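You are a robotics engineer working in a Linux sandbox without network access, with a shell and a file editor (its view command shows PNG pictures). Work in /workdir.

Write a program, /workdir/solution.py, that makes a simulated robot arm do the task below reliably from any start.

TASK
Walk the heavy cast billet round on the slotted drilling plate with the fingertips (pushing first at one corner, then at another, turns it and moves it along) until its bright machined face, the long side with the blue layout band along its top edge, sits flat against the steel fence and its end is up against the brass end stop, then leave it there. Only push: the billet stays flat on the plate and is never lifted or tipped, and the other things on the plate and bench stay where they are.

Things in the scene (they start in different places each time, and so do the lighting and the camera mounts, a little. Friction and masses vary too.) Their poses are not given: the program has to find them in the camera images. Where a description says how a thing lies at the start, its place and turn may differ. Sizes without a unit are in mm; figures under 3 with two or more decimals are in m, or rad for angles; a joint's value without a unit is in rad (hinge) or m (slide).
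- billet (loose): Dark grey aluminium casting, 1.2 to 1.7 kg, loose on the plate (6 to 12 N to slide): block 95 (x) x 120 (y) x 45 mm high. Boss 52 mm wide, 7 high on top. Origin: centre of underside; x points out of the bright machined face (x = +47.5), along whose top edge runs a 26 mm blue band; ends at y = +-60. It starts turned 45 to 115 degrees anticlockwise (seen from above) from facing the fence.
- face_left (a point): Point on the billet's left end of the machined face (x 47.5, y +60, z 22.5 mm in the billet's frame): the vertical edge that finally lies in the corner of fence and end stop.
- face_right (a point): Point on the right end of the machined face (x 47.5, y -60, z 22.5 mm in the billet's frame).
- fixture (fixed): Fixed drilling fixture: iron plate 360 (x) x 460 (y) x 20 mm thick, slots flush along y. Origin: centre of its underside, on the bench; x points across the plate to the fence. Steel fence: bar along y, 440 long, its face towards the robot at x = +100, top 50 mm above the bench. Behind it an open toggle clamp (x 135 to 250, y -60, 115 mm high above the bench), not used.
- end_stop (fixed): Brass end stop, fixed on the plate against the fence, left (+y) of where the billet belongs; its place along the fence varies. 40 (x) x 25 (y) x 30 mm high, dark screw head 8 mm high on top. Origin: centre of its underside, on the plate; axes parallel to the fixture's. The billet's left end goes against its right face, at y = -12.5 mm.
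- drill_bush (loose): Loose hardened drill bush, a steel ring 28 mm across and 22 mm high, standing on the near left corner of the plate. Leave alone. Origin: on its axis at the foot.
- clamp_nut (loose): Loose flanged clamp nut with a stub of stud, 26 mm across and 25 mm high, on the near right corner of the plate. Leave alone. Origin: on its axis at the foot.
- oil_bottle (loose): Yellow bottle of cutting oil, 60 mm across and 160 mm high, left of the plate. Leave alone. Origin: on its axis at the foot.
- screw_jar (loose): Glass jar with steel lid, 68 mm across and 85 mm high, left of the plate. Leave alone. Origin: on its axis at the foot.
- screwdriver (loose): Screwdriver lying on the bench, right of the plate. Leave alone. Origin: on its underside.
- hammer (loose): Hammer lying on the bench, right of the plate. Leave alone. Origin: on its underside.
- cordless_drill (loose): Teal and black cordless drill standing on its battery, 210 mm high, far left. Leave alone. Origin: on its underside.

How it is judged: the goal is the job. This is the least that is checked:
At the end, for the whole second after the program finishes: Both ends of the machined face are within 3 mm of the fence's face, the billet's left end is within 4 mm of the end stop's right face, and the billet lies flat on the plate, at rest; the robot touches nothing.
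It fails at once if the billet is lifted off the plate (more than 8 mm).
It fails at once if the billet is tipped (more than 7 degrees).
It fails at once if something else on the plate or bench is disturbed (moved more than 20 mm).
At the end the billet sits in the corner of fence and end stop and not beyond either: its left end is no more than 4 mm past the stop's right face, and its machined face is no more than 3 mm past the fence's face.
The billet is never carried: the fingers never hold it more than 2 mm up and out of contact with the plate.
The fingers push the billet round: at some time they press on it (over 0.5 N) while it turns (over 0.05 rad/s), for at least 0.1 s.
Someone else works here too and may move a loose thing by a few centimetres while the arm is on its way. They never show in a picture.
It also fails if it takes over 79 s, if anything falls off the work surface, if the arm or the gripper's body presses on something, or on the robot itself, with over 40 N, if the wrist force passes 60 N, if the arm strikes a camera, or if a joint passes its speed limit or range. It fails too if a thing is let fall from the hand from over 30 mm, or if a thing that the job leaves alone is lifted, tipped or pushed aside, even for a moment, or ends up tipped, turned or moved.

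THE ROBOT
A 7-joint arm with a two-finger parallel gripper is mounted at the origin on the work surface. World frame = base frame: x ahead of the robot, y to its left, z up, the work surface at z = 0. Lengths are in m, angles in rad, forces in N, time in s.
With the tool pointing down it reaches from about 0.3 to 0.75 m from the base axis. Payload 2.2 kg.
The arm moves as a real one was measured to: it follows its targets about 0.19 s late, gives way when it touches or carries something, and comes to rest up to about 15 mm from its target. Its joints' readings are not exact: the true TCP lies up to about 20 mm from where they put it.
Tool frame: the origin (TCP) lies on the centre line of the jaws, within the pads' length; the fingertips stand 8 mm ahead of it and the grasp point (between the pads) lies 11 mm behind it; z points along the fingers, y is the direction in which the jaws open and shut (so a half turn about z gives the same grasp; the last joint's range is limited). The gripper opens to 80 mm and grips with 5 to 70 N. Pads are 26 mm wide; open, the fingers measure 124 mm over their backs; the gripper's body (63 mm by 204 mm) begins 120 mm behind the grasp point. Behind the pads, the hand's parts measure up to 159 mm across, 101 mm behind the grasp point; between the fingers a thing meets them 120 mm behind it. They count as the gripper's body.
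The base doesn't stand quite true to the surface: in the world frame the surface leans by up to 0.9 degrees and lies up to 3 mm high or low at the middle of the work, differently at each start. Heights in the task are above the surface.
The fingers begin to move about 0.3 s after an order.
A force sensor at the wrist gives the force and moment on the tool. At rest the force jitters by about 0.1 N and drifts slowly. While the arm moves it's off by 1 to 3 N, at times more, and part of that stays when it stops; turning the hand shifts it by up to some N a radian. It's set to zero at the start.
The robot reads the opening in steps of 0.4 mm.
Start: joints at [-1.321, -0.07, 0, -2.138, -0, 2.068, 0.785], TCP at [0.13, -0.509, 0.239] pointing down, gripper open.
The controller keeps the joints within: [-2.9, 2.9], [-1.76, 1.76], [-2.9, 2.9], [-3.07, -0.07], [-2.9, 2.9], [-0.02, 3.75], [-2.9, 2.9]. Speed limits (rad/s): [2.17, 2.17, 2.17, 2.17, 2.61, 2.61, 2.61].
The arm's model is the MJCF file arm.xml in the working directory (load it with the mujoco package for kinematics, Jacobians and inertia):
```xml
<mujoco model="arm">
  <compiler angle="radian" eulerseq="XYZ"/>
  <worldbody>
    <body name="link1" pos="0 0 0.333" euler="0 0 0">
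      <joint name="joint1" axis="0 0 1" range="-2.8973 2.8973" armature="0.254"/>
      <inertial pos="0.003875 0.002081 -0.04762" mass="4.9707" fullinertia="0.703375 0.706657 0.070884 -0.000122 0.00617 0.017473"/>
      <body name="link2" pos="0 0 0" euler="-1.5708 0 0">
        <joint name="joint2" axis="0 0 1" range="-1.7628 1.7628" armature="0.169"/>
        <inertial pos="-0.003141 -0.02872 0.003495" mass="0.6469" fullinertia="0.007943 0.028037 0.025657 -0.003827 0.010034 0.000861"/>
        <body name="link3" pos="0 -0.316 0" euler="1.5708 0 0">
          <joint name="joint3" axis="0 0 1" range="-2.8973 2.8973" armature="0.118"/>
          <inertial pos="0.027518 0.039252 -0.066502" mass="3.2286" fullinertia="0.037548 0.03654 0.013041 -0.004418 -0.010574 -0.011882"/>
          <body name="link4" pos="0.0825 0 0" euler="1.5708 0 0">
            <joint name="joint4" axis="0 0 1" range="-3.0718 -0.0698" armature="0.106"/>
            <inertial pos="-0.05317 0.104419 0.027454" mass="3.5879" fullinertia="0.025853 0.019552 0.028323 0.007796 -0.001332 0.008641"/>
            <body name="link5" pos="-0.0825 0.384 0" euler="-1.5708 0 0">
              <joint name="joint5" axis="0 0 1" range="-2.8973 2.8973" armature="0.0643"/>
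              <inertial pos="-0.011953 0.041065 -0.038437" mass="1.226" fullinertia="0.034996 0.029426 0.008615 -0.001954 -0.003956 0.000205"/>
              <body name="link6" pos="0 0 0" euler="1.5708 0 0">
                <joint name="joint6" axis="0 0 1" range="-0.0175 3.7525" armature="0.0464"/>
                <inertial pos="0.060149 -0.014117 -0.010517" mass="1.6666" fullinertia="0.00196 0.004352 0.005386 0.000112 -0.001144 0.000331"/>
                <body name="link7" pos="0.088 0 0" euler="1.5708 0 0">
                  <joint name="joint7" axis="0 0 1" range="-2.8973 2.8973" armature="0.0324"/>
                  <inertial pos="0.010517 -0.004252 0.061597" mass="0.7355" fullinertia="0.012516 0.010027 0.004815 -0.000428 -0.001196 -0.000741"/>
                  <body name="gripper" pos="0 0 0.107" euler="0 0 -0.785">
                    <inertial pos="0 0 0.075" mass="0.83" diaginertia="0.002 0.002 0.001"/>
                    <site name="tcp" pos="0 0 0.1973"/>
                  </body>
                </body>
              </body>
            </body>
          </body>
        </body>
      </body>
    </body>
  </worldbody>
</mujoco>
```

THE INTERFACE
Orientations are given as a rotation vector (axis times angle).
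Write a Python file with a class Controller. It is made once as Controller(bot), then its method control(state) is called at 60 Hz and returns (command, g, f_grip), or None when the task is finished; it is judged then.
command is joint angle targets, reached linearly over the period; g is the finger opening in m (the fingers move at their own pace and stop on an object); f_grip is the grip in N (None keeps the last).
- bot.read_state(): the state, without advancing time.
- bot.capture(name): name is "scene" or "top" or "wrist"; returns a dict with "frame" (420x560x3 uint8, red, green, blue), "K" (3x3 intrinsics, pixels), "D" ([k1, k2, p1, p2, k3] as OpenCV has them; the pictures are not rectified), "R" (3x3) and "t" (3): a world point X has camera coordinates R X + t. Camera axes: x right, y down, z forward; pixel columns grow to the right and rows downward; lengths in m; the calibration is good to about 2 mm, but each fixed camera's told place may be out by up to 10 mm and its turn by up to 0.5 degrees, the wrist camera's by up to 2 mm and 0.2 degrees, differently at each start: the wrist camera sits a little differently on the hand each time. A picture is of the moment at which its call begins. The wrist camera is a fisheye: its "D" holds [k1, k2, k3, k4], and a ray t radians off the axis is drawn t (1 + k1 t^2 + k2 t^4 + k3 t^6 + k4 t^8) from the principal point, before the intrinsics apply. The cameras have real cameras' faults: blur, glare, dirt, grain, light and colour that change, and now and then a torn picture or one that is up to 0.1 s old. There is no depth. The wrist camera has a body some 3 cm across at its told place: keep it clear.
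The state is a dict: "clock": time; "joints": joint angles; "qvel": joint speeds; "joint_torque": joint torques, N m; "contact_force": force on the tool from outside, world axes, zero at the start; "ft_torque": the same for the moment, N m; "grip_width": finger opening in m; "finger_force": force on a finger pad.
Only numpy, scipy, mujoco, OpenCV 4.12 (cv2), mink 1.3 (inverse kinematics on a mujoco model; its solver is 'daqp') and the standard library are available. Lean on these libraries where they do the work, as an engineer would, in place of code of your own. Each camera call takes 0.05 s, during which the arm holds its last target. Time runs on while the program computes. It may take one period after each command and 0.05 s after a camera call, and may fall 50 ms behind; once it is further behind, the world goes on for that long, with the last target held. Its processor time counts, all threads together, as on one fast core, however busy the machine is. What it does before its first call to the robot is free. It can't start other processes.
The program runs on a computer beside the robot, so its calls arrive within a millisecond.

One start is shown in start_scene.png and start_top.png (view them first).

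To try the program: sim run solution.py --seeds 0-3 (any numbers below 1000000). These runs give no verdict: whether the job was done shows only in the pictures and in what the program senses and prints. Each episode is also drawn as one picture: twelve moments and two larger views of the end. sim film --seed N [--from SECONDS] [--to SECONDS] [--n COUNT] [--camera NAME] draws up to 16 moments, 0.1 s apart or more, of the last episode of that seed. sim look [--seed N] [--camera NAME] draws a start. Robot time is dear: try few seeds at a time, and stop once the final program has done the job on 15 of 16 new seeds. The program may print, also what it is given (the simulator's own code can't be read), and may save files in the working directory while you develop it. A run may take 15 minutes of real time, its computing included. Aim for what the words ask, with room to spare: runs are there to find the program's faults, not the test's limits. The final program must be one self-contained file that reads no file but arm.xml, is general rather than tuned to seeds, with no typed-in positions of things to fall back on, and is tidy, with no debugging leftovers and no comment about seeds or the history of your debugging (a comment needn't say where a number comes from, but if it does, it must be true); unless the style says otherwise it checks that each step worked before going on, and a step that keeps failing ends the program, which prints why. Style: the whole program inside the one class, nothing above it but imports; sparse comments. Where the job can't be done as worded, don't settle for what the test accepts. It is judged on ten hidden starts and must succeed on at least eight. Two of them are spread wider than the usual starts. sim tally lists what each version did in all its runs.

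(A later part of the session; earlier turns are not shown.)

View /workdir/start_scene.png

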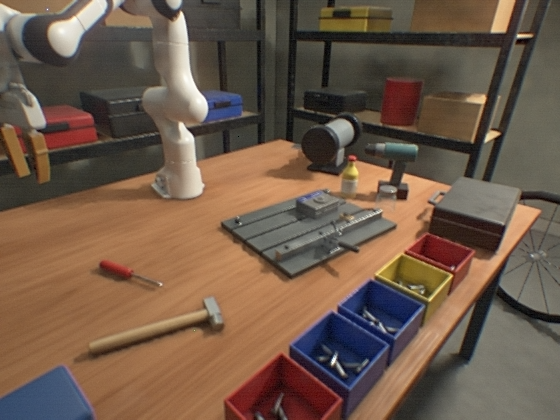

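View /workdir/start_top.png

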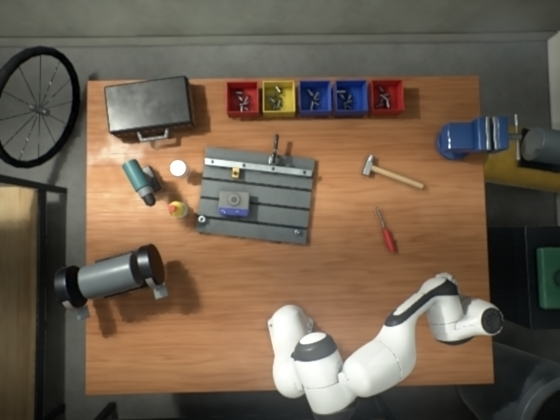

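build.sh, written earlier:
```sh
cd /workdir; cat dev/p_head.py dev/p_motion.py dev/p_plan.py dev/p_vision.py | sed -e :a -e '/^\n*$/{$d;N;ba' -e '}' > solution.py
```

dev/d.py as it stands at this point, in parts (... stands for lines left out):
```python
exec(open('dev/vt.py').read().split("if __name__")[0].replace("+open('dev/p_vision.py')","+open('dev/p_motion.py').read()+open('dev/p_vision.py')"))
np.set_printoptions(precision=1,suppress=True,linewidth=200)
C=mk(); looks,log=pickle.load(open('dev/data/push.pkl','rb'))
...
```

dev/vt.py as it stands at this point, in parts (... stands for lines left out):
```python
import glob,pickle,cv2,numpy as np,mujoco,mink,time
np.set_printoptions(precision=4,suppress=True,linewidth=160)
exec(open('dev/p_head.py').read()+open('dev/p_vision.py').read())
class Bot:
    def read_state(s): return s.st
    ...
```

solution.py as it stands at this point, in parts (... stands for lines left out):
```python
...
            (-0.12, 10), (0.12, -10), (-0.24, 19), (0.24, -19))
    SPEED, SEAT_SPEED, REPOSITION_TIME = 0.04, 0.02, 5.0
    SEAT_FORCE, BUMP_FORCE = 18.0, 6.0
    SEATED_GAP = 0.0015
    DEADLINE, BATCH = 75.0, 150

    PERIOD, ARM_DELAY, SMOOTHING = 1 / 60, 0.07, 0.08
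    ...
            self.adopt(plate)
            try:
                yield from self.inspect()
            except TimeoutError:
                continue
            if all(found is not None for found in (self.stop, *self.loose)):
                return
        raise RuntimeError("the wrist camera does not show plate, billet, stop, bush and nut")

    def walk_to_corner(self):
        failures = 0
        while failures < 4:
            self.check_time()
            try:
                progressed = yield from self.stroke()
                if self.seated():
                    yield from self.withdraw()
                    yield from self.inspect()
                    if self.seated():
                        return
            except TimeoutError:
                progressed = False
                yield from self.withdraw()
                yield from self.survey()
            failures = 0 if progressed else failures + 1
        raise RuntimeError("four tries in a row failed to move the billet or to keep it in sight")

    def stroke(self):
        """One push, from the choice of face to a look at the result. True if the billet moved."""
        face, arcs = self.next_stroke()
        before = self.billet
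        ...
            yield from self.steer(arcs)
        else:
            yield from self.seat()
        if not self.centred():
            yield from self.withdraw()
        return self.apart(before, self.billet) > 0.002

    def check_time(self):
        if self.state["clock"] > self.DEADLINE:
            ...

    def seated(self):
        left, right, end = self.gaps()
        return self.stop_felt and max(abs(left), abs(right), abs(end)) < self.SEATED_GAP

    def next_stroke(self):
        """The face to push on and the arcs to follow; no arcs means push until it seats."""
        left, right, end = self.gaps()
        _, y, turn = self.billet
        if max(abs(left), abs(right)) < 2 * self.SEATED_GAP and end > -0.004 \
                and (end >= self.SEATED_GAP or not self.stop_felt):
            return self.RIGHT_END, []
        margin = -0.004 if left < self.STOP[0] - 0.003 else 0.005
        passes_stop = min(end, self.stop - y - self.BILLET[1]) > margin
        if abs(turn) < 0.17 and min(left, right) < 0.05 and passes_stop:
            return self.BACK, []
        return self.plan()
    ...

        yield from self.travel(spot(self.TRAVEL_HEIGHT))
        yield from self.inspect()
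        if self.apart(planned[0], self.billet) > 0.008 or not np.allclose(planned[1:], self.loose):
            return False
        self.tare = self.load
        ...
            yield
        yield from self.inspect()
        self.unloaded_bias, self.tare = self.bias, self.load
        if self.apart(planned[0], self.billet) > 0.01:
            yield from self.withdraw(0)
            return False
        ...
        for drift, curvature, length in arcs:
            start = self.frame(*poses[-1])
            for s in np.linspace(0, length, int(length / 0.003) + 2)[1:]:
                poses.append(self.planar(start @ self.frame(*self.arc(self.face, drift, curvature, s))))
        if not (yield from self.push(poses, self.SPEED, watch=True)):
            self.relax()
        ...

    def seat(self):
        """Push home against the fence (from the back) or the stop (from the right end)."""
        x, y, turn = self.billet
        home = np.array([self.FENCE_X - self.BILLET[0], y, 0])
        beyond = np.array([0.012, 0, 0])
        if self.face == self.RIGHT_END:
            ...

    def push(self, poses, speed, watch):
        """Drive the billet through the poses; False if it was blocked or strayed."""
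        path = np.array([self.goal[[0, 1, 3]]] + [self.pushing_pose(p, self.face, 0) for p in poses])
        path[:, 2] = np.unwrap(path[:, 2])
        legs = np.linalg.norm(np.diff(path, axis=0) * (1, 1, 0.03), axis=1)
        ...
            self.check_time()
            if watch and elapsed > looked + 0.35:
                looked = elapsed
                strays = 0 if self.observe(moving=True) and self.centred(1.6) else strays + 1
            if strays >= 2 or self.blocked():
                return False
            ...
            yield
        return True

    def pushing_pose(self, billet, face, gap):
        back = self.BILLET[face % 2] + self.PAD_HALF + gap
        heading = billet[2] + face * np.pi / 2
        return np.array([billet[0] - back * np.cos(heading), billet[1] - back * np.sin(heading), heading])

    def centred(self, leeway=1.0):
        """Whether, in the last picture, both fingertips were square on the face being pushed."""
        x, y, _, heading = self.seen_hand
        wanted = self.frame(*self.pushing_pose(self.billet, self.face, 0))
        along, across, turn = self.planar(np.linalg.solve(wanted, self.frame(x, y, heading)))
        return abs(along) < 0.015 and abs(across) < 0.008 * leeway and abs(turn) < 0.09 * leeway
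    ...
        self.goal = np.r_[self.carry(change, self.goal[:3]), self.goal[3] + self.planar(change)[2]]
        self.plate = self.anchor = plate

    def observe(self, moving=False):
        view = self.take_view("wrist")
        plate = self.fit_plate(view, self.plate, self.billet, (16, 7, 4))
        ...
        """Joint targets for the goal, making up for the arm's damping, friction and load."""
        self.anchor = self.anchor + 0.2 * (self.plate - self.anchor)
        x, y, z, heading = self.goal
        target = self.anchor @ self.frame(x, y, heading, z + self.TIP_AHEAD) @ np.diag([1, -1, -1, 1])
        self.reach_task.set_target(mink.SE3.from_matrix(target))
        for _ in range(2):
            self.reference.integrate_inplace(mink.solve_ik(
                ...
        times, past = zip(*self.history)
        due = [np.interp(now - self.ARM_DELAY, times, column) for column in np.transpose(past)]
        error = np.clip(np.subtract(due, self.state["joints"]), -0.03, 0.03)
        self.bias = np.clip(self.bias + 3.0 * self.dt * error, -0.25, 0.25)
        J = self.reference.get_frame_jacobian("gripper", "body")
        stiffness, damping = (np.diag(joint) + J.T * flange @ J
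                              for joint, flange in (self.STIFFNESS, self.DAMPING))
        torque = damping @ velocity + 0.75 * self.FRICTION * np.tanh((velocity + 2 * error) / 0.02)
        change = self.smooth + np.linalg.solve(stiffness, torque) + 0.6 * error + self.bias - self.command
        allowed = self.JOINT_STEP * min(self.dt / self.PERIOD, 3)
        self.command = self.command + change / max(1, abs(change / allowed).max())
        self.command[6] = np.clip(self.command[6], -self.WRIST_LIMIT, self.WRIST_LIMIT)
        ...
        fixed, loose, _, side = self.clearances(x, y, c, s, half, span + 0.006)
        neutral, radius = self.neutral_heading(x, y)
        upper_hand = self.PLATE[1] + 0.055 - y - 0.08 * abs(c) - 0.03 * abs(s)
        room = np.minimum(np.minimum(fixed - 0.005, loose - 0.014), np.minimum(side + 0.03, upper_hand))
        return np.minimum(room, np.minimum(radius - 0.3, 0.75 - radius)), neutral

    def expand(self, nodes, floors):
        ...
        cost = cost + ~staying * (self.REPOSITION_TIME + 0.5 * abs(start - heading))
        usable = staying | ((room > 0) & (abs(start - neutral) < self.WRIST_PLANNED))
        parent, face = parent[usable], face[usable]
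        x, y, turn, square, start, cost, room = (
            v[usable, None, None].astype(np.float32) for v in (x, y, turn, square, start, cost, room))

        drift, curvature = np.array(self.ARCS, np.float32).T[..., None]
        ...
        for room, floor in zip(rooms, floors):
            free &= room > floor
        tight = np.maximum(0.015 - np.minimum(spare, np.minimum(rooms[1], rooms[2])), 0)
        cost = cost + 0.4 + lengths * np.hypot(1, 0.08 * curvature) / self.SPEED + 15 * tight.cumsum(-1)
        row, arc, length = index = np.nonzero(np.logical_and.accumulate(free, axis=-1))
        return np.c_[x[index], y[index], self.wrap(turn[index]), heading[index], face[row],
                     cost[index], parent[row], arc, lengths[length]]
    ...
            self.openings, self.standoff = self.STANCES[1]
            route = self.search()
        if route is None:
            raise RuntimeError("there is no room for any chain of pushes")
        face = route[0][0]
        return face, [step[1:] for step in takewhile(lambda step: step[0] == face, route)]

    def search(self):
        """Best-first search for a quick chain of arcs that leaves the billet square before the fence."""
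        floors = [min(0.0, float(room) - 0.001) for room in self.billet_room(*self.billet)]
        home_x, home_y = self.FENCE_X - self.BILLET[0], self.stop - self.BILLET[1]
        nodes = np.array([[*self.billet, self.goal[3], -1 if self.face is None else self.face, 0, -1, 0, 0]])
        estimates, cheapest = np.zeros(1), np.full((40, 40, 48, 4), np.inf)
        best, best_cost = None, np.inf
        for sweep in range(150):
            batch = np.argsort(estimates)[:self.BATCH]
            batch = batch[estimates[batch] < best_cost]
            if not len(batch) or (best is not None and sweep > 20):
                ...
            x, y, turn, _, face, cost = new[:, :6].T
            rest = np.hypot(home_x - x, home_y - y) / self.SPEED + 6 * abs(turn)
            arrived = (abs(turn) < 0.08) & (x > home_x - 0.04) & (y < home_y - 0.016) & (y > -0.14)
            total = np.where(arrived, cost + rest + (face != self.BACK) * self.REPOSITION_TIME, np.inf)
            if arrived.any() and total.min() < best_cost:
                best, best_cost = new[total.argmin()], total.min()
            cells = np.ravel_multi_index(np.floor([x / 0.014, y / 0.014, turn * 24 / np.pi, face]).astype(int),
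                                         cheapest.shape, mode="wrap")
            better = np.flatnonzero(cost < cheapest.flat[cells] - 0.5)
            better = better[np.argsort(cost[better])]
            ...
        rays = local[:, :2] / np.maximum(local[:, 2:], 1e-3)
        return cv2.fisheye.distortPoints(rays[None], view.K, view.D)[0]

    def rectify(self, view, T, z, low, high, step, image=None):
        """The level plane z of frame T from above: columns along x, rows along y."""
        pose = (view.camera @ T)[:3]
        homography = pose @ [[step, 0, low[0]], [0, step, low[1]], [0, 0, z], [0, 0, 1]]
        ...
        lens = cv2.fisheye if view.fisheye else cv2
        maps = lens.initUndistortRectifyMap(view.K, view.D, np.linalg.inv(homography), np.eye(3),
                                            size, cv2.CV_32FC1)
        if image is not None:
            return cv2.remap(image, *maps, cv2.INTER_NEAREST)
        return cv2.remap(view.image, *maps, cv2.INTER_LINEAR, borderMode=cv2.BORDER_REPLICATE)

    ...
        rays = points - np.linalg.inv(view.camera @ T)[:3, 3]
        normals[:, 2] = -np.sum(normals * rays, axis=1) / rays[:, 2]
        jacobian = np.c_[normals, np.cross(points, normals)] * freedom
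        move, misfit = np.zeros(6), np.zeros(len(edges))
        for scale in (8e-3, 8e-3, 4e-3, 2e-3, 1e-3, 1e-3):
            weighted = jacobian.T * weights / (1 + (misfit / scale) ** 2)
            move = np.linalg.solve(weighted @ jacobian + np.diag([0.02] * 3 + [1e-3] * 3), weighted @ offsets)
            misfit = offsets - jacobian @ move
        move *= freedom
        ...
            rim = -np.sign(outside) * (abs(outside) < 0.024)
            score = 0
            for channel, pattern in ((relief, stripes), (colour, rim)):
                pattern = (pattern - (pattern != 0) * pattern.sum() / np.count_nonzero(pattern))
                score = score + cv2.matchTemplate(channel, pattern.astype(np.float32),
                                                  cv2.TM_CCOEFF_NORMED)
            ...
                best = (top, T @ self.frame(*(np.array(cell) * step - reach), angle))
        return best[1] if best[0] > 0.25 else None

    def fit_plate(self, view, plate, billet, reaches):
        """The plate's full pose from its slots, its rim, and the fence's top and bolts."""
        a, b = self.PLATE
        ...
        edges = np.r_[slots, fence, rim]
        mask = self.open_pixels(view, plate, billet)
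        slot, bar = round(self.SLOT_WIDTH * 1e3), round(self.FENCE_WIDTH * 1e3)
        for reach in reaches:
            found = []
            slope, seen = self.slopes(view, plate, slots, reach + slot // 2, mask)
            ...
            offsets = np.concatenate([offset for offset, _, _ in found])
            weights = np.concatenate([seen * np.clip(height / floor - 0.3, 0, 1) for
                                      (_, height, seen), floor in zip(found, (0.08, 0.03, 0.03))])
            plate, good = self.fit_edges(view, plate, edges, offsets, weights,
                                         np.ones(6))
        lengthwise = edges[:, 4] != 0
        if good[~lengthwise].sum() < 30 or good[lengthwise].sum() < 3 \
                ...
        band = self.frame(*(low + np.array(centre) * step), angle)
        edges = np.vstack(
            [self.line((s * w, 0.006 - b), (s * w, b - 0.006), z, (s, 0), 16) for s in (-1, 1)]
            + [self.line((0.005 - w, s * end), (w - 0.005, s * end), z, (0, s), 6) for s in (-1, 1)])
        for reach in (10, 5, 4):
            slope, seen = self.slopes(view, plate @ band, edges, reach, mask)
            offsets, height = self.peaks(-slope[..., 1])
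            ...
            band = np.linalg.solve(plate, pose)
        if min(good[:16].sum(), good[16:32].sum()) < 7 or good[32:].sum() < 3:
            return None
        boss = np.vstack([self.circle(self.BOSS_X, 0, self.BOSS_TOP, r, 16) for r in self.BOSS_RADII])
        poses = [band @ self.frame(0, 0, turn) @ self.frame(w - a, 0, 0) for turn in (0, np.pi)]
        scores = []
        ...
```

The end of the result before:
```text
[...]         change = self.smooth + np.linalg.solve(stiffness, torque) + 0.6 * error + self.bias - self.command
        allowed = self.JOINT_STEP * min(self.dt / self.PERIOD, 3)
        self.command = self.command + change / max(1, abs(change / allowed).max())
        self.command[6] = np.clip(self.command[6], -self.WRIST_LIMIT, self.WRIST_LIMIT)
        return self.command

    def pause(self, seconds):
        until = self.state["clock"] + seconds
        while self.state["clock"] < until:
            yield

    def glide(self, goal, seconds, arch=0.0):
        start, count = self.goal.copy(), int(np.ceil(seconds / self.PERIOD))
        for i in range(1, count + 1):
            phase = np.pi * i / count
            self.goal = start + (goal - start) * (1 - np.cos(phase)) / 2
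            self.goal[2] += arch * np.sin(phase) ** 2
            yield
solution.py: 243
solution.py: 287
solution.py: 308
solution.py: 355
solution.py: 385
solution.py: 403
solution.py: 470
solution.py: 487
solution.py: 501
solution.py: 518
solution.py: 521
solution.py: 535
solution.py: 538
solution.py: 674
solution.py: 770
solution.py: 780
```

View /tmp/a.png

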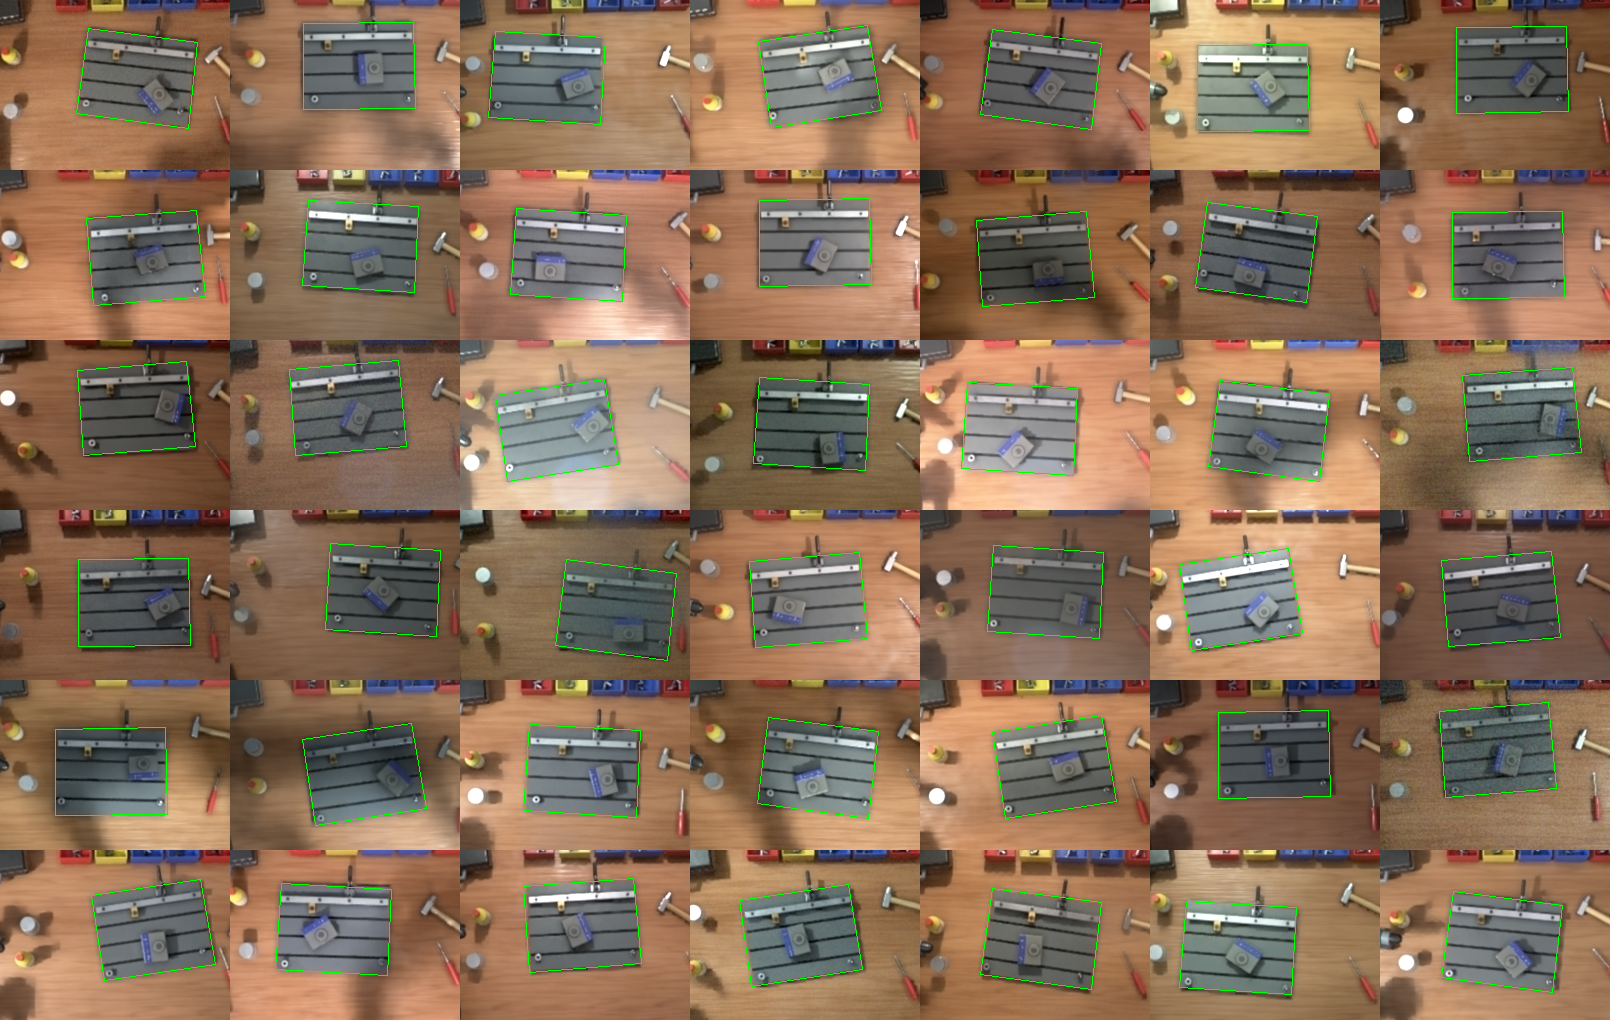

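```bash
cd /workdir; python - <<'E'
def sub(s,a,b):
    assert a in s,a
    return s.replace(a,b)
s=open('dev/p_motion.py').read()
a=s.index("    def observe(self"); b=s.index("    # Arm\n")
s=s[:a]+'''    def sight(self):
        """Plate and billet as one wrist picture shows them, or None."""
        view = self.take_view("wrist")
        plate = self.fit_plate(view, self.plate, self.billet)
        billet = None if plate is None else self.fit_billet(view, plate, self.billet)
        return None if billet is None else (view, plate, billet)

    def track(self):
        """Update the billet's pose on the move. False if it was not seen."""
        seen = self.sight()
        if seen is None:
            return False
        view, plate, self.billet = seen
        self.seen_hand = self.hand(view.tool, plate)
        # A stale picture would show as a jump in the hand's pose, so follow it only slowly.
        x, y, z, _ = np.clip((self.hand(view.tool) - self.seen_hand) / 2, -0.001, 0.001)
        self.plate = self.plate @ self.frame(x, y, 0, z)
        return True

    def inspect(self):
        """Update every pose at rest, once two pictures agree: a torn or stale one would not."""
        last = None
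        for _ in range(12):
            seen = self.sight()
            if seen and last and self.apart(seen[2], last[2]) < 0.0015 \\
                    and self.apart(self.planar(seen[1]), self.planar(last[1])) < 0.003:
                break
            last = seen or last
            yield from self.pause(0.05)
        else:
            raise LookupError("the wrist camera has no steady sight of plate and billet")
        view, self.plate, self.billet = seen
        self.seen_hand = self.hand(view.tool)
        stop = None if self.stop_felt else self.find_stop(*seen)
        if stop is not None:
            self.stop = stop
        self.loose = [self.find_loose(*seen, side, old) for side, old in zip((1, -1), self.loose)]

'''+s[b:]
s=sub(s,"self.observe(moving=True)","self.track()").replace("TimeoutError","LookupError")
a=s.index("    def walk_to_corner"); b=s.index("    def stroke")
s=s[:a]+'''    def walk_to_corner(self):
        failures = 0
        while True:
            self.check_time()
            try:
                trouble = None if (yield from self.stroke()) else "the billet was not moved"
                if self.seated():
                    yield from self.withdraw()
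                    yield from self.inspect()
                    if self.seated():
                        return
            except LookupError as reason:
                trouble = str(reason)
                yield from self.withdraw()
                yield from self.survey()
            failures = failures + 1 if trouble else 0
            if failures == 4:
                raise RuntimeError(f"four tries in a row failed; in the last, {trouble}")

'''+s[b:]
s=sub(s,'''        if not self.centred():
            yield from self.withdraw()
        return self.apart(before, self.billet) > 0.002
''','''        moved = self.apart(before, self.billet) > 0.002
        if not (moved and self.centred()):
            yield from self.withdraw()
        return moved
''')
s=sub(s,"return self.stop_felt and max(abs(left), abs(right), abs(end)) < self.SEATED_GAP","on_fence = max(abs(left), abs(right)) < self.FENCE_GAP\n        return on_fence and self.stop_felt and abs(end) < self.STOP_GAP")
s=sub(s,"2 * self.SEATED_GAP","2 * self.FENCE_GAP"); s=sub(s,"end >= self.SEATED_GAP","end >= self.STOP_GAP")
s=sub(s,"        _, y, turn = self.billet\n","        x, y, turn = self.billet\n")
s=sub(s,'''        if abs(turn) < 0.17 and min(left, right) < 0.05 and passes_stop:''','''        fingers_fit = self.hand_room(x, y, turn, self.BACK)[0] > -0.004
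        if abs(turn) < 0.17 and min(left, right) < 0.05 and passes_stop and fingers_fit:''')
s=sub(s,"self.billet) > 0.008 or","self.billet) > 0.005 or"); s=sub(s,"self.billet) > 0.01:","self.billet) > 0.008:")
s=sub(s,"        x, y, turn = self.billet\n        home","        y = self.billet[1]\n        home")
s=sub(s,'''                poses.append(self.planar(start @ self.frame(*self.arc(self.face, drift, curvature, s))))''','''                change = self.arc(self.face, drift, curvature, s)
                poses.append(self.planar(start @ self.frame(*change)))''')
s=sub(s,"path = np.array([self.goal[[0, 1, 3]]] + [self.pushing_pose(p, self.face, 0) for p in poses])","path = np.array([self.goal[[0, 1, 3]], *(self.pushing_pose(p, self.face) for p in poses)])")
s=sub(s,"def pushing_pose(self, billet, face, gap)","def pushing_pose(self, billet, face, gap=0.0)"); s=sub(s,"self.billet, self.face, 0)","self.billet, self.face)")
s=sub(s,"return np.array([billet[0] - back * np.cos(heading), billet[1] - back * np.sin(heading), heading])","return np.r_[billet[:2] - back * np.array([np.cos(heading), np.sin(heading)]), heading]")
s=sub(s,'''        target = self.anchor @ self.frame(x, y, heading, z + self.TIP_AHEAD) @ np.diag([1, -1, -1, 1])
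        self.reach_task.set_target(mink.SE3.from_matrix(target))''','''        target = self.anchor @ self.frame(x, y, heading, z + self.TIP_AHEAD)
        self.reach_task.set_target(mink.SE3.from_matrix(target @ np.diag([1, -1, -1, 1])))''')
s=sub(s,"        change = self.smooth + np.linalg.solve(stiffness, torque) + 0.6 * error + self.bias - self.command\n","        lead = np.linalg.solve(stiffness, torque) + 0.6 * error + self.bias\n        change = self.smooth + lead - self.command\n")
s=sub(s,"self.bias = np.clip(self.bias + 3.0","self.bias = np.clip(self.bias + 3.0")
open('dev/p_motion.py','w').write(s)

s=open('dev/p_head.py').read()
s=sub(s,"SEATED_GAP = 0.0015","FENCE_GAP, STOP_GAP = 0.0015, 0.002")
s=sub(s,"    DEADLINE, BATCH = 75.0, 150","    DEADLINE = 75.0")
open('dev/p_head.py','w').write(s)

s=open('dev/p_plan.py').read()
s=sub(s,'raise RuntimeError("there is no room','raise LookupError("there was no room').replace("[:self.BATCH]","[:150]")
s=sub(s,'''        room = np.minimum(np.minimum(fixed - 0.005, loose - 0.014), np.minimum(side + 0.03, upper_hand))
        return np.minimum(room, np.minimum(radius - 0.3, 0.75 - radius)), neutral''','''        rooms = fixed - 0.005, loose - 0.014, side + 0.03, upper_hand, radius - 0.3, 0.75 - radius
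        return np.minimum.reduce(rooms), neutral''')
s=sub(s,'''        x, y, turn, square, start, cost, room = (
            v[usable, None, None].astype(np.float32) for v in (x, y, turn, square, start, cost, room))''','''        x, y, turn, square, start, cost, room = np.float32(
            [x, y, turn, square, start, cost, room])[:, usable, None, None]''')
s=sub(s,"        cost = cost + 0.4 + lengths * np.hypot(1, 0.08 * curvature) / self.SPEED + 15 * tight.cumsum(-1)\n","        duration = 0.4 + lengths * np.hypot(1, 0.08 * curvature) / self.SPEED\n        cost = cost + duration + 15 * tight.cumsum(axis=-1)\n")
s=sub(s,'"""Best-first search for a quick chain of arcs that leaves the billet square before the fence."""','"""Best-first search for a quick chain of arcs that ends square before the fence."""')
s=sub(s,"        nodes = np.array([[*self.billet, self.goal[3], -1 if self.face is None else self.face, 0, -1, 0, 0]])\n","        held = -1 if self.face is None else self.face\n        nodes = np.array([[*self.billet, self.goal[3], held, 0, -1, 0, 0]])\n")
s=sub(s,"            total = np.where(arrived, cost + rest + (face != self.BACK) * self.REPOSITION_TIME, np.inf)\n            if arrived.any() and","            total = cost + rest + (face != self.BACK) * self.REPOSITION_TIME\n            total[~arrived] = np.inf\n            if arrived.any() and")
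s=sub(s,'''            cells = np.ravel_multi_index(np.floor([x / 0.014, y / 0.014, turn * 24 / np.pi, face]).astype(int),
                                         cheapest.shape, mode="wrap")''','''            cells = np.floor([x / 0.014, y / 0.014, turn * 24 / np.pi, face]).astype(int)
            cells = np.ravel_multi_index(cells, cheapest.shape, mode="wrap")''')
open('dev/p_plan.py','w').write(s)

s=open('dev/p_vision.py').read()
s=sub(s,"def fit_plate(self, view, plate, billet, reaches)","def fit_plate(self, view, plate, billet)"); s=sub(s,"for reach in reaches:","for reach in (16, 7, 4):")
s=sub(s,'''            plate, good = self.fit_edges(view, plate, edges, offsets, weights,
                                         np.ones(6))''','''            plate, good = self.fit_edges(view, plate, edges, offsets, weights, np.ones(6))''')
s=sub(s,'''            move = np.linalg.solve(weighted @ jacobian + np.diag([0.02] * 3 + [1e-3] * 3), weighted @ offsets)''','''            move = np.linalg.solve(weighted @ jacobian + prior, weighted @ offsets)''')
s=sub(s,"        move, misfit = np.zeros(6), np.zeros(len(edges))\n","        prior, misfit = np.diag([0.02] * 3 + [1e-3] * 3), np.zeros(len(edges))\n")
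s=sub(s,"boss = np.vstack([self.circle(self.BOSS_X, 0, self.BOSS_TOP, r, 16) for r in self.BOSS_RADII])","boss = np.vstack([self.circle(self.BOSS_X, 0, self.BOSS_TOP, radius, 16)\n                          for radius in self.BOSS_RADII])")
s=sub(s,"            + [self.line((0.005 - w, s * end), (w - 0.005, s * end), z, (0, s), 6) for s in (-1, 1)])","            + [self.line((0.005 - w, s * end), (w - 0.005, s * end), z, (0, s), 6)\n               for s in (-1, 1)])")
s=sub(s,"pattern = (pattern - (pattern != 0) * pattern.sum() / np.count_nonzero(pattern))","pattern = pattern - (pattern != 0) * pattern.sum() / np.count_nonzero(pattern)")
s=sub(s,'''        """The level plane z of frame T from above: columns along x, rows along y."""''','''        """The picture (or a mask of it) on plane z of frame T: columns along x, rows along y."""''')
s=s.replace("step, image=None)","step, mask=None)").replace("        if image is not None:\n            return cv2.remap(image,","        if mask is not None:\n            return cv2.remap(mask,")
open('dev/p_vision.py','w').write(s)

s=open('dev/wrap_tail.py').read()
a=s.index("    def observe"); b=s.index("    def next_stroke")
s=s[:a]+'''    def sight(s):
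        import sys
        r=super().sight(); moving=sys._getframe(1).f_code.co_name=='track'
        s.O.append(dict(t=s.state['clock'],ok=r is not None,moving=moving,billet=r and r[2],b0=s.billet,seen=r and s.hand(r[0].tool,r[1]),kin=s.hand(),goal=s.goal.copy(),face=s.face,stop=s.stop,loose=s.loose,p0=s.plate,p=r and r[1],pic=len(s.pics)-1,F=s.force(),M=s.state['ft_torque'])); return r
'''+s[b:]
open('dev/wrap_tail.py','w').write(s)
E
sed -i 's/,(16,7,4))/)/' dev/f.py dev/replay.py
sh dev/build.sh; awk 'length>100{print FILENAME": "FNR}' solution.py; export OMP_NUM_THREADS=1 OPENBLAS_NUM_THREADS=1; GAP=.02 python dev/lsim.py 100 160 | awk '{n++} /FAIL|-f|f[01]-|loose/{print} END{print n" runs"}'; sed -n '/# Planning/,$p' solution.py
```

```text
60 runs
    # Planning

    @staticmethod
    def arc(face, drift, curvature, length):
        """How a push changes the billet's pose, in its own frame."""
        turn = curvature * length
        chord, bearing = length * np.sinc(turn / (2 * np.pi)), face * np.pi / 2 + drift + turn / 2
        return chord * np.cos(bearing), chord * np.sin(bearing), turn

    def clearances(self, x, y, c, s, a, b):
        """From boxes (half sizes a, b, turned by cos c, sin s) to the fence or stop, to the
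        bush or nut, and to the plate's near and side edges."""
        ac, as_ = abs(c), abs(s)
        wide_x, wide_y = a * ac + b * as_, a * as_ + b * ac
        p, q = self.STOP[0] / 2, self.STOP[1] / 2
        dx, dy = self.FENCE_X - p - x, float(self.stop) + q - y
        stop = np.maximum(np.maximum(abs(dx) - wide_x - p, abs(dy) - wide_y - q),
                          np.maximum(abs(dx * c + dy * s) - a - p * ac - q * as_,
                                     abs(dy * c - dx * s) - b - p * as_ - q * ac))
        loose = np.inf
        for px, py in np.array(self.loose).tolist():
            dx, dy = px - x, py - y
            u, v = np.maximum(abs(dx * c + dy * s) - a, 0), np.maximum(abs(dy * c - dx * s) - b, 0)
            loose = np.minimum(loose, np.sqrt(u * u + v * v) - self.LOOSE_RADIUS)
        return (np.minimum(self.FENCE_X - x - wide_x, stop), loose,
                self.PLATE[0] + x - wide_x, self.PLATE[1] - abs(y) - wide_y)

    def billet_room(self, x, y, turn):
        """Room to spare, beyond a safety margin, to each kind of obstacle."""
        fixed, loose, near, side = self.clearances(x, y, np.cos(turn), np.sin(turn), *self.BILLET)
        return fixed - 0.004, loose - 0.018, np.minimum(near, side) + 0.005

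    def hand_room(self, x, y, heading, face):
        """Room to spare for the hand pushing a billet at (x, y), and its neutral heading there."""
        depth, span = np.float32(self.BILLET)[face % 2], np.float32(self.openings)[face % 2] / 2
        c, s = np.cos(heading), np.sin(heading)
        half = self.PAD_HALF + self.standoff / 2
        x, y = x - (depth + half) * c, y - (depth + half) * s
        fixed, loose, _, side = self.clearances(x, y, c, s, half, span + 0.006)
        neutral, radius = self.neutral_heading(x, y)
        upper_hand = self.PLATE[1] + 0.055 - y - 0.08 * abs(c) - 0.03 * abs(s)
        rooms = fixed - 0.005, loose - 0.014, side + 0.03, upper_hand, radius - 0.3, 0.75 - radius
        return np.minimum.reduce(rooms), neutral

    def expand(self, nodes, floors):
        """Every collision-free arc from each node. A node is a row of billet x, y and turn,
        hand heading, face, cost so far, and the parent, arc and length that led to it."""
        parent, face = np.divmod(np.arange(4 * len(nodes)), 4)
        x, y, turn, heading, held, cost = nodes[parent, :6].T
        square = turn + face * np.pi / 2
        room, neutral = self.hand_room(x, y, square, face)
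        staying = held == face
        about = np.where(staying, heading, neutral)
        start = about + self.wrap(square - about)
        cost = cost + ~staying * (self.REPOSITION_TIME + 0.5 * abs(start - heading))
        usable = staying | ((room > 0) & (abs(start - neutral) < self.WRIST_PLANNED))
        parent, face = parent[usable], face[usable]
        x, y, turn, square, start, cost, room = np.float32(
            [x, y, turn, square, start, cost, room])[:, usable, None, None]

        drift, curvature = np.array(self.ARCS, np.float32).T[..., None]
        lengths = np.arange(1, 17, dtype=np.float32) * 0.01
        ahead, aside, swing = self.arc(0, drift, curvature, lengths)
        c, s = np.cos(square), np.sin(square)
        x, y = x + c * ahead - s * aside, y + s * ahead + c * aside
        turn, heading = turn + swing, start + swing
        spare, neutral = self.hand_room(x, y, heading, face[:, None, None])
        free = (spare > np.minimum(room - 0.001, 0)) & (abs(heading - neutral) < self.WRIST_PLANNED)
        rooms = self.billet_room(x, y, turn)
        for room, floor in zip(rooms, floors):
            free &= room > floor
        tight = np.maximum(0.015 - np.minimum(spare, np.minimum(rooms[1], rooms[2])), 0)
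        duration = 0.4 + lengths * np.hypot(1, 0.08 * curvature) / self.SPEED
        cost = cost + duration + 15 * tight.cumsum(axis=-1)
        row, arc, length = index = np.nonzero(np.logical_and.accumulate(free, axis=-1))
        return np.c_[x[index], y[index], self.wrap(turn[index]), heading[index], face[row],
                     cost[index], parent[row], arc, lengths[length]]

    def plan(self):
        """The face and arcs of the first stroke. In a tight spot the hand narrows its stance."""
        route = self.search()
        if route is None and self.standoff > self.STANCES[1][1]:
            self.openings, self.standoff = self.STANCES[1]
            route = self.search()
        if route is None:
            raise LookupError("there was no room for any chain of pushes")
        face = route[0][0]
        return face, [step[1:] for step in takewhile(lambda step: step[0] == face, route)]

    def search(self):
        """Best-first search for a quick chain of arcs that ends square before the fence."""
        floors = [min(0.0, float(room) - 0.001) for room in self.billet_room(*self.billet)]
        home_x, home_y = self.FENCE_X - self.BILLET[0], self.stop - self.BILLET[1]
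        held = -1 if self.face is None else self.face
        nodes = np.array([[*self.billet, self.goal[3], held, 0, -1, 0, 0]])
        estimates, cheapest = np.zeros(1), np.full((40, 40, 48, 4), np.inf)
        best, best_cost = None, np.inf
        for sweep in range(150):
            batch = np.argsort(estimates)[:150]
            batch = batch[estimates[batch] < best_cost]
            if not len(batch) or (best is not None and sweep > 20):
                break
            estimates[batch] = np.inf
            new = self.expand(nodes[batch], floors)
            new[:, 6] = batch[new[:, 6].astype(int)]
            x, y, turn, _, face, cost = new[:, :6].T
            rest = np.hypot(home_x - x, home_y - y) / self.SPEED + 6 * abs(turn)
            arrived = (abs(turn) < 0.08) & (x > home_x - 0.04) & (y < home_y - 0.016) & (y > -0.14)
            total = cost + rest + (face != self.BACK) * self.REPOSITION_TIME
            total[~arrived] = np.inf
            if arrived.any() and total.min() < best_cost:
                best, best_cost = new[total.argmin()], total.min()
            cells = np.floor([x / 0.014, y / 0.014, turn * 24 / np.pi, face]).astype(int)
            cells = np.ravel_multi_index(cells, cheapest.shape, mode="wrap")
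            better = np.flatnonzero(cost < cheapest.flat[cells] - 0.5)
            better = better[np.argsort(cost[better])]
            better = better[np.unique(cells[better], return_index=True)[1]]
            cheapest.flat[cells[better]] = cost[better]
            nodes, estimates = np.r_[nodes, new[better]], np.r_[estimates, (cost + rest)[better]]
        if best is None:
            return None
        route = []
        while best[6] >= 0:
            route.insert(0, (int(best[4]), *self.ARCS[int(best[7])], best[8]))
            best = nodes[int(best[6])]
        return route

    # Geometry

    @staticmethod
    def frame(x, y, yaw, z=0.0):
        c, s = np.cos(yaw), np.sin(yaw)
        return np.array([[c, -s, 0, x], [s, c, 0, y], [0, 0, 1, z], [0, 0, 0, 1.0]])

    @staticmethod
    def planar(T):
        return np.array([T[0, 3], T[1, 3], np.arctan2(T[1, 0], T[0, 0])])

    @staticmethod
    def carry(T, points):
        return np.asarray(points) @ T[:3, :3].T + T[:3, 3]

    @staticmethod
    def wrap(angle):
        return (angle + np.pi) % (2 * np.pi) - np.pi

    @staticmethod
    def line(a, b, z, normal, count):
        """Rows of (point, normal) along a level edge."""
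        return np.c_[np.linspace(a, b, count), np.tile([z, *normal, 0], (count, 1))]

    @staticmethod
    def circle(x, y, z, radius, count):
        angle = np.linspace(0, 2 * np.pi, count, endpoint=False)
        normal = np.c_[np.cos(angle), np.sin(angle), np.zeros(count)]
        return np.c_[[x, y, z] + radius * normal, normal]

    def tool_pose(self, joints):
        self.kinematics.update(np.asarray(joints))
        return self.kinematics.get_transform_frame_to_world("tcp", "site").as_matrix()

    # Pictures

    def take_view(self, name):
        """A picture with its geometry. Channels: log brightness, relative and plain blueness."""
        state = self.bot.read_state()
        shot = self.bot.capture(name)
        rgb = cv2.medianBlur(np.ascontiguousarray(shot["frame"]), 3).astype(np.float32)
        grey = cv2.transform(rgb, np.full((1, 3), 1 / 3)) + 10
        blue = cv2.transform(rgb, np.array([[-0.5, -0.5, 1.0]]))
        camera = np.eye(4)
        camera[:3, :3], camera[:3, 3] = shot["R"], shot["t"]
        return SimpleNamespace(
            image=cv2.merge([np.log(grey), blue / grey, blue]), camera=camera,
            fisheye=name == "wrist", K=np.array(shot["K"], float), D=np.array(shot["D"], float),
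            tool=self.tool_pose(state["joints"]), opening=state["grip_width"])

    def project(self, view, T, points):
        local = self.carry(view.camera @ T, points)
        rays = local[:, :2] / np.maximum(local[:, 2:], 1e-3)
        return cv2.fisheye.distortPoints(rays[None], view.K, view.D)[0]

    def rectify(self, view, T, z, low, high, step, mask=None):
        """The picture (or a mask of it) on plane z of frame T: columns along x, rows along y."""
        pose = (view.camera @ T)[:3]
        homography = pose @ [[step, 0, low[0]], [0, step, low[1]], [0, 0, z], [0, 0, 1]]
        size = tuple(int(round((b - a) / step)) + 1 for a, b in zip(low, high))
        lens = cv2.fisheye if view.fisheye else cv2
        maps = lens.initUndistortRectifyMap(view.K, view.D, np.linalg.inv(homography), np.eye(3),
                                            size, cv2.CV_32FC1)
        if mask is not None:
            return cv2.remap(mask, *maps, cv2.INTER_NEAREST)
        return cv2.remap(view.image, *maps, cv2.INTER_LINEAR, borderMode=cv2.BORDER_REPLICATE)

    def open_pixels(self, view, plate, billet=None):
        """Mask of the pixels that neither the hand nor, if given, the billet covers."""
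        mask = np.zeros(view.image.shape[:2], np.uint8)
        cv2.circle(mask, tuple(view.K[:2, 2].astype(int)), int(1.17 * view.K[0, 0]), 1, -1)
        mask[:3] = 0
        mask[int(view.K[1, 2] + 0.55 * view.K[1, 1]):] = 0
        solids = []
        for side in (-1, 1):
            outline = [(x, side * (view.opening / 2 + y), z) for x in (-0.017, 0.017)
                       for y, z in ((-0.003, 0.012), (0.005, 0.012), (0.028, -0.05),
                                    (0.04, -0.11), (-0.003, -0.11))]
            solids.append(self.project(view, view.tool, outline))
        if billet is not None:
            a, b = np.add(self.BILLET, 0.004)
            outline = [(i * a, j * b, z) for i in (-1, 0, 1) for j in (-1, 0, 1)
                       for z in (0, self.BILLET_HEIGHT)]
            solids.append(self.project(view, plate @ self.frame(*billet), outline))
        for pixels in solids:
            cv2.fillConvexPoly(mask, cv2.convexHull(pixels.astype(np.int32)), 0)
        return mask

    def slopes(self, view, T, edges, reach, mask):
        """Image slopes at each millimetre across the edges, and which edges are in sight."""
        points, normals = edges[:, :3], edges[:, 3:]
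        along = np.cross([0, 0, 1], normals)
        at, across, sideways = np.split(self.project(
            view, T, np.r_[points, points + 1e-3 * normals, points + 1e-3 * along]), 3)
        offsets = np.arange(-reach, reach + 1)[:, None]
        grid = (at[:, None] + offsets * (across - at)[:, None]).astype(np.float32)
        shift = (sideways - at)[:, None].astype(np.float32)
        profile = sum(cv2.remap(view.image, grid + k * shift, None, cv2.INTER_LINEAR)
                      for k in (-3, -1, 1, 3)) / 4
        seen = cv2.remap(mask, grid, None, cv2.INTER_NEAREST).all(axis=1)
        return gaussian_filter1d(profile, 1.2, axis=1, order=1, mode="nearest"), seen

    @staticmethod
    def peaks(response):
        """Offset in metres and height of the strongest response in each row."""
        rows, last = np.arange(len(response)), response.shape[1] - 1
        best = response.argmax(axis=1)
        inner = np.clip(best, 1, last - 1)
        a, b, c = (response[rows, inner + k] for k in (-1, 0, 1))
        fraction = np.clip(0.5 * (a - c) / np.minimum(a - 2 * b + c, -1e-9), -0.5, 0.5)
        return (inner + fraction - last / 2) * 1e-3, np.where(best == inner, b, 0)

    def fit_edges(self, view, T, edges, offsets, weights, freedom):
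        """Robustly move frame T so that its edges appear where they were found."""
        points, normals = edges[:, :3], edges[:, 3:].copy()
        rays = points - np.linalg.inv(view.camera @ T)[:3, 3]
        normals[:, 2] = -np.sum(normals * rays, axis=1) / rays[:, 2]
        jacobian = np.c_[normals, np.cross(points, normals)] * freedom
        prior, misfit = np.diag([0.02] * 3 + [1e-3] * 3), np.zeros(len(edges))
        for scale in (8e-3, 8e-3, 4e-3, 2e-3, 1e-3, 1e-3):
            weighted = jacobian.T * weights / (1 + (misfit / scale) ** 2)
            move = np.linalg.solve(weighted @ jacobian + prior, weighted @ offsets)
            misfit = offsets - jacobian @ move
        move *= freedom
        change = np.eye(4)
        change[:3, :3], change[:3, 3] = Rotation.from_rotvec(move[3:]).as_matrix(), move[:3]
        return T @ change, (weights > 0.2) & (abs(misfit) < 2e-3)

    def search_plate(self, view, T, reach, degrees):
        """Coarse plate pose round frame T: a grey rectangle with dark slots and a bright fence."""
        step, half = 0.004, 0.3
        extent = np.add(reach, half)
        flat = self.rectify(view, T, 0, -extent, extent, step)
        relief = flat[..., 0] - cv2.GaussianBlur(flat[..., 0], None, 4)
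        relief = np.tanh(relief / (2 * relief.std()))
        colour = np.minimum(flat[..., 1], np.percentile(flat[..., 1], 90))
        axis = np.linspace(-half, half, round(2 * half / step) + 1)
        u, v = np.meshgrid(axis, axis)
        best = (-np.inf, None)
        for angle in np.radians(degrees):
            x, y = u * np.cos(angle) + v * np.sin(angle), v * np.cos(angle) - u * np.sin(angle)
            outside = np.maximum(abs(x) - self.PLATE[0], abs(y) - self.PLATE[1])
            slots = sum(np.exp(-((x - slot) / 0.007) ** 2) for slot in self.SLOTS)
            fence = abs(x - self.FENCE_X - self.FENCE_WIDTH / 2) < self.FENCE_WIDTH / 2
            stripes = (0.3 * fence - slots) * (outside < 0)
            rim = -np.sign(outside) * (abs(outside) < 0.024)
            score = 0
            for channel, pattern in ((relief, stripes), (colour, rim)):
                pattern = pattern - (pattern != 0) * pattern.sum() / np.count_nonzero(pattern)
                score = score + cv2.matchTemplate(channel, pattern.astype(np.float32),
                                                  cv2.TM_CCOEFF_NORMED)
            _, top, _, cell = cv2.minMaxLoc(score)
            if top > best[0]:
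                best = (top, T @ self.frame(*(np.array(cell) * step - reach), angle))
        return best[1] if best[0] > 0.25 else None

    def fit_plate(self, view, plate, billet):
        """The plate's full pose from its slots, its rim, and the fence's top and bolts."""
        a, b = self.PLATE
        middle = self.FENCE_X + self.FENCE_WIDTH / 2
        # The fence's bolt heads show as dark bars, as wide as the slots but across them.
        slots = np.vstack(
            [self.line((x, 0.02 - b), (x, b - 0.02), 0, (1, 0), 40) for x in self.SLOTS]
            + [self.line((middle - 0.001, y), (middle + 0.001, y), self.BOLT_Z, (0, 1), 4)
               for y in self.BOLTS])
        fence = self.line((middle, 0.03 - b), (middle, b - 0.03), self.FENCE_HEIGHT, (1, 0), 30)
        rim = np.vstack(
            [self.line((s * a, 0.02 - b), (s * a, b - 0.02), 0, (s, 0), 20) for s in (-1, 1)]
            + [self.line((0.01 - a, s * b), (0.08, s * b), 0, (0, s), 30) for s in (-1, 1)])
        rim = rim[abs(rim[:, :1] - self.SLOTS).min(axis=1) > self.SLOT_WIDTH]
        edges = np.r_[slots, fence, rim]
        mask = self.open_pixels(view, plate, billet)
        slot, bar = round(self.SLOT_WIDTH * 1e3), round(self.FENCE_WIDTH * 1e3)
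        for reach in (16, 7, 4):
            found = []
            slope, seen = self.slopes(view, plate, slots, reach + slot // 2, mask)
            slope = slope[..., 0]
            found.append((*self.peaks(slope[:, slot:] - slope[:, :-slot]), seen))
            slope, seen = self.slopes(view, plate, fence, reach + bar // 2, mask)
            slope = abs(slope[..., 0])
            found.append((*self.peaks(np.sqrt(slope[:, bar:] * slope[:, :-bar])), seen))
            slope, seen = self.slopes(view, plate, rim, reach, mask)
            eye = np.linalg.inv(view.camera @ plate)[:3, 3]
            seen &= np.sum((rim[:, :3] - eye) * rim[:, 3:], axis=1) > 0
            found.append((*self.peaks(-slope[..., 1]), seen))
            offsets = np.concatenate([offset for offset, _, _ in found])
            weights = np.concatenate([seen * np.clip(height / floor - 0.3, 0, 1) for
                                      (_, height, seen), floor in zip(found, (0.08, 0.03, 0.03))])
            plate, good = self.fit_edges(view, plate, edges, offsets, weights, np.ones(6))
        lengthwise = edges[:, 4] != 0
        if good[~lengthwise].sum() < 30 or good[lengthwise].sum() < 3 \
                or good.sum() < 0.6 * np.sum(weights > 0.2):
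            return None
        return plate

    def fit_billet(self, view, plate, last):
        """The billet's pose from the blue band; the boss tells which way it faces."""
        step, low = 0.002, np.array([-self.PLATE[0] - 0.03, -self.PLATE[1] - 0.03])
        window = (view, plate, self.BILLET_HEIGHT, low, (self.FENCE_X + 0.01, -low[1]), step)
        mask = self.open_pixels(view, plate)
        blue, seen = self.rectify(*window)[..., 1], self.rectify(*window, mask) > 0
        base = np.median(blue[seen])
        blue = cv2.GaussianBlur(np.where(seen, np.maximum(blue, base), base), None, 2)
        peak = np.percentile(blue, 99.4)
        count, labels, stats, _ = cv2.connectedComponentsWithStats(
            (blue > base + 0.45 * (peak - base)).astype(np.uint8))
        if count < 2 or peak - base < 0.08:
            return None
        cells = np.argwhere(labels == 1 + stats[1:, cv2.CC_STAT_AREA].argmax())[:, ::-1]
        centre, size, angle = cv2.minAreaRect(cells.astype(np.float32))
        angle = np.radians(angle) + (np.pi / 2 if size[0] > size[1] else 0)
        (a, b), w, z = self.BILLET, self.BAND_WIDTH / 2, self.BILLET_HEIGHT
        end = b - 0.001
        band = self.frame(*(low + np.array(centre) * step), angle)
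        edges = np.vstack(
            [self.line((s * w, 0.006 - b), (s * w, b - 0.006), z, (s, 0), 16) for s in (-1, 1)]
            + [self.line((0.005 - w, s * end), (w - 0.005, s * end), z, (0, s), 6)
               for s in (-1, 1)])
        for reach in (10, 5, 4):
            slope, seen = self.slopes(view, plate @ band, edges, reach, mask)
            offsets, height = self.peaks(-slope[..., 1])
            weights = seen * np.clip(height / (0.12 * (peak - base)) - 0.2, 0, 1)
            pose, good = self.fit_edges(view, plate @ band, edges, offsets, weights,
                                        np.array([1.0, 1, 0, 0, 0, 1]))
            band = np.linalg.solve(plate, pose)
        if min(good[:16].sum(), good[16:32].sum()) < 7 or good[32:].sum() < 3:
            return None
        boss = np.vstack([self.circle(self.BOSS_X, 0, self.BOSS_TOP, radius, 16)
                          for radius in self.BOSS_RADII])
        poses = [band @ self.frame(0, 0, turn) @ self.frame(w - a, 0, 0) for turn in (0, np.pi)]
        scores = []
        for pose in poses:
            slope, seen = self.slopes(view, plate @ pose, boss, 4, mask)
            scores.append(np.median(seen * abs(slope[:, 2:-2, 0]).max(axis=1)))
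        poses = [self.planar(pose) for pose in poses]
        if max(scores) > 0.012 + 2 * min(scores):
            return poses[np.argmax(scores)]
        if last is None:
            return None
        return min(poses, key=lambda pose: abs(self.wrap(pose[2] - last[2])))

    def find_stop(self, view, plate, billet):
        """The y of the end stop's right face, from the top edge further from the camera.
        None from too low an angle, where the screw head hides that edge."""
        depth, width, height = self.STOP
        step, low = 0.001, (self.FENCE_X - depth + 0.004, 0.02 - self.PLATE[1])
        window = (view, plate, height, low, (self.FENCE_X - 0.004, -low[1]), step)
        seen = self.rectify(*window, self.open_pixels(view, plate, billet)).all(axis=1)
        brass = -np.percentile(self.rectify(*window)[..., 1], 30, axis=1)
        brass = (brass - np.median(brass)) * seen
        cells = round(width / step)
        middle = np.convolve(brass, np.ones(cells), "same").argmax()
        y = low[1] + middle * step
        eye = np.linalg.inv(view.camera @ plate)[:3, 3]
        if abs(y - eye[1]) > 0.5 * (eye[2] - height):
            return None
        far = np.sign(y - eye[1])
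        edge = y + far * width / 2
        edges = self.line((low[0], edge), (self.FENCE_X - 0.005, edge), height, (0, far), 12)
        slope, seen = self.slopes(view, plate, edges, 9, self.open_pixels(view, plate, billet))
        offsets, strength = self.peaks(slope[..., 2].mean(axis=0, keepdims=True))
        if not seen.all() or strength[0] < 1.5:
            return None
        return edge + far * offsets[0] - (width if far > 0 else 0)

    def find_loose(self, view, plate, billet, side, last):
        """The bush (side +1) or the nut (-1): the plate itself shows no detail along y."""
        eye = np.linalg.inv(view.camera @ plate)[:3, 3]
        if last is not None and np.linalg.norm(last - eye[:2]) > eye[2]:
            return last
        step, (a, b) = 0.002, self.PLATE
        low = np.array([-a - 0.01, min(side * 0.1, side * (b + 0.02))])
        window = (view, plate, 0.014, low, low + (0.15, b - 0.08), step)
        mask = self.open_pixels(view, plate, billet)
        rim = self.project(view, plate, np.linspace((-a, side * b, 0), (0, side * b, 0), 8))
        plain = cv2.polylines(mask.copy(), [np.round(rim).astype(np.int32)], False, 0, 5)
        usable = cv2.erode(self.rectify(*window, plain), np.ones((3, 3), np.uint8))
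        flat = self.rectify(*window)[..., 0]
        detail = abs(cv2.Sobel(flat - cv2.GaussianBlur(flat, None, 2.5), -1, 0, 1))
        detail = np.maximum(detail - 2 * np.median(detail), 0)
        score = cv2.GaussianBlur(np.sqrt(detail) * usable, None, 4)
        _, top, _, cell = cv2.minMaxLoc(score)
        found = low + step * np.array(cell)
        if last is None:
            return found if top > 0.15 else None
        column, row = np.round((last - low) / step).astype(int)
        in_sight = cv2.erode(self.rectify(*window, mask), np.ones((17, 17), np.uint8))[row, column]
        return found if in_sight and top > 0.15 + 2 * score[row, column] else last
```

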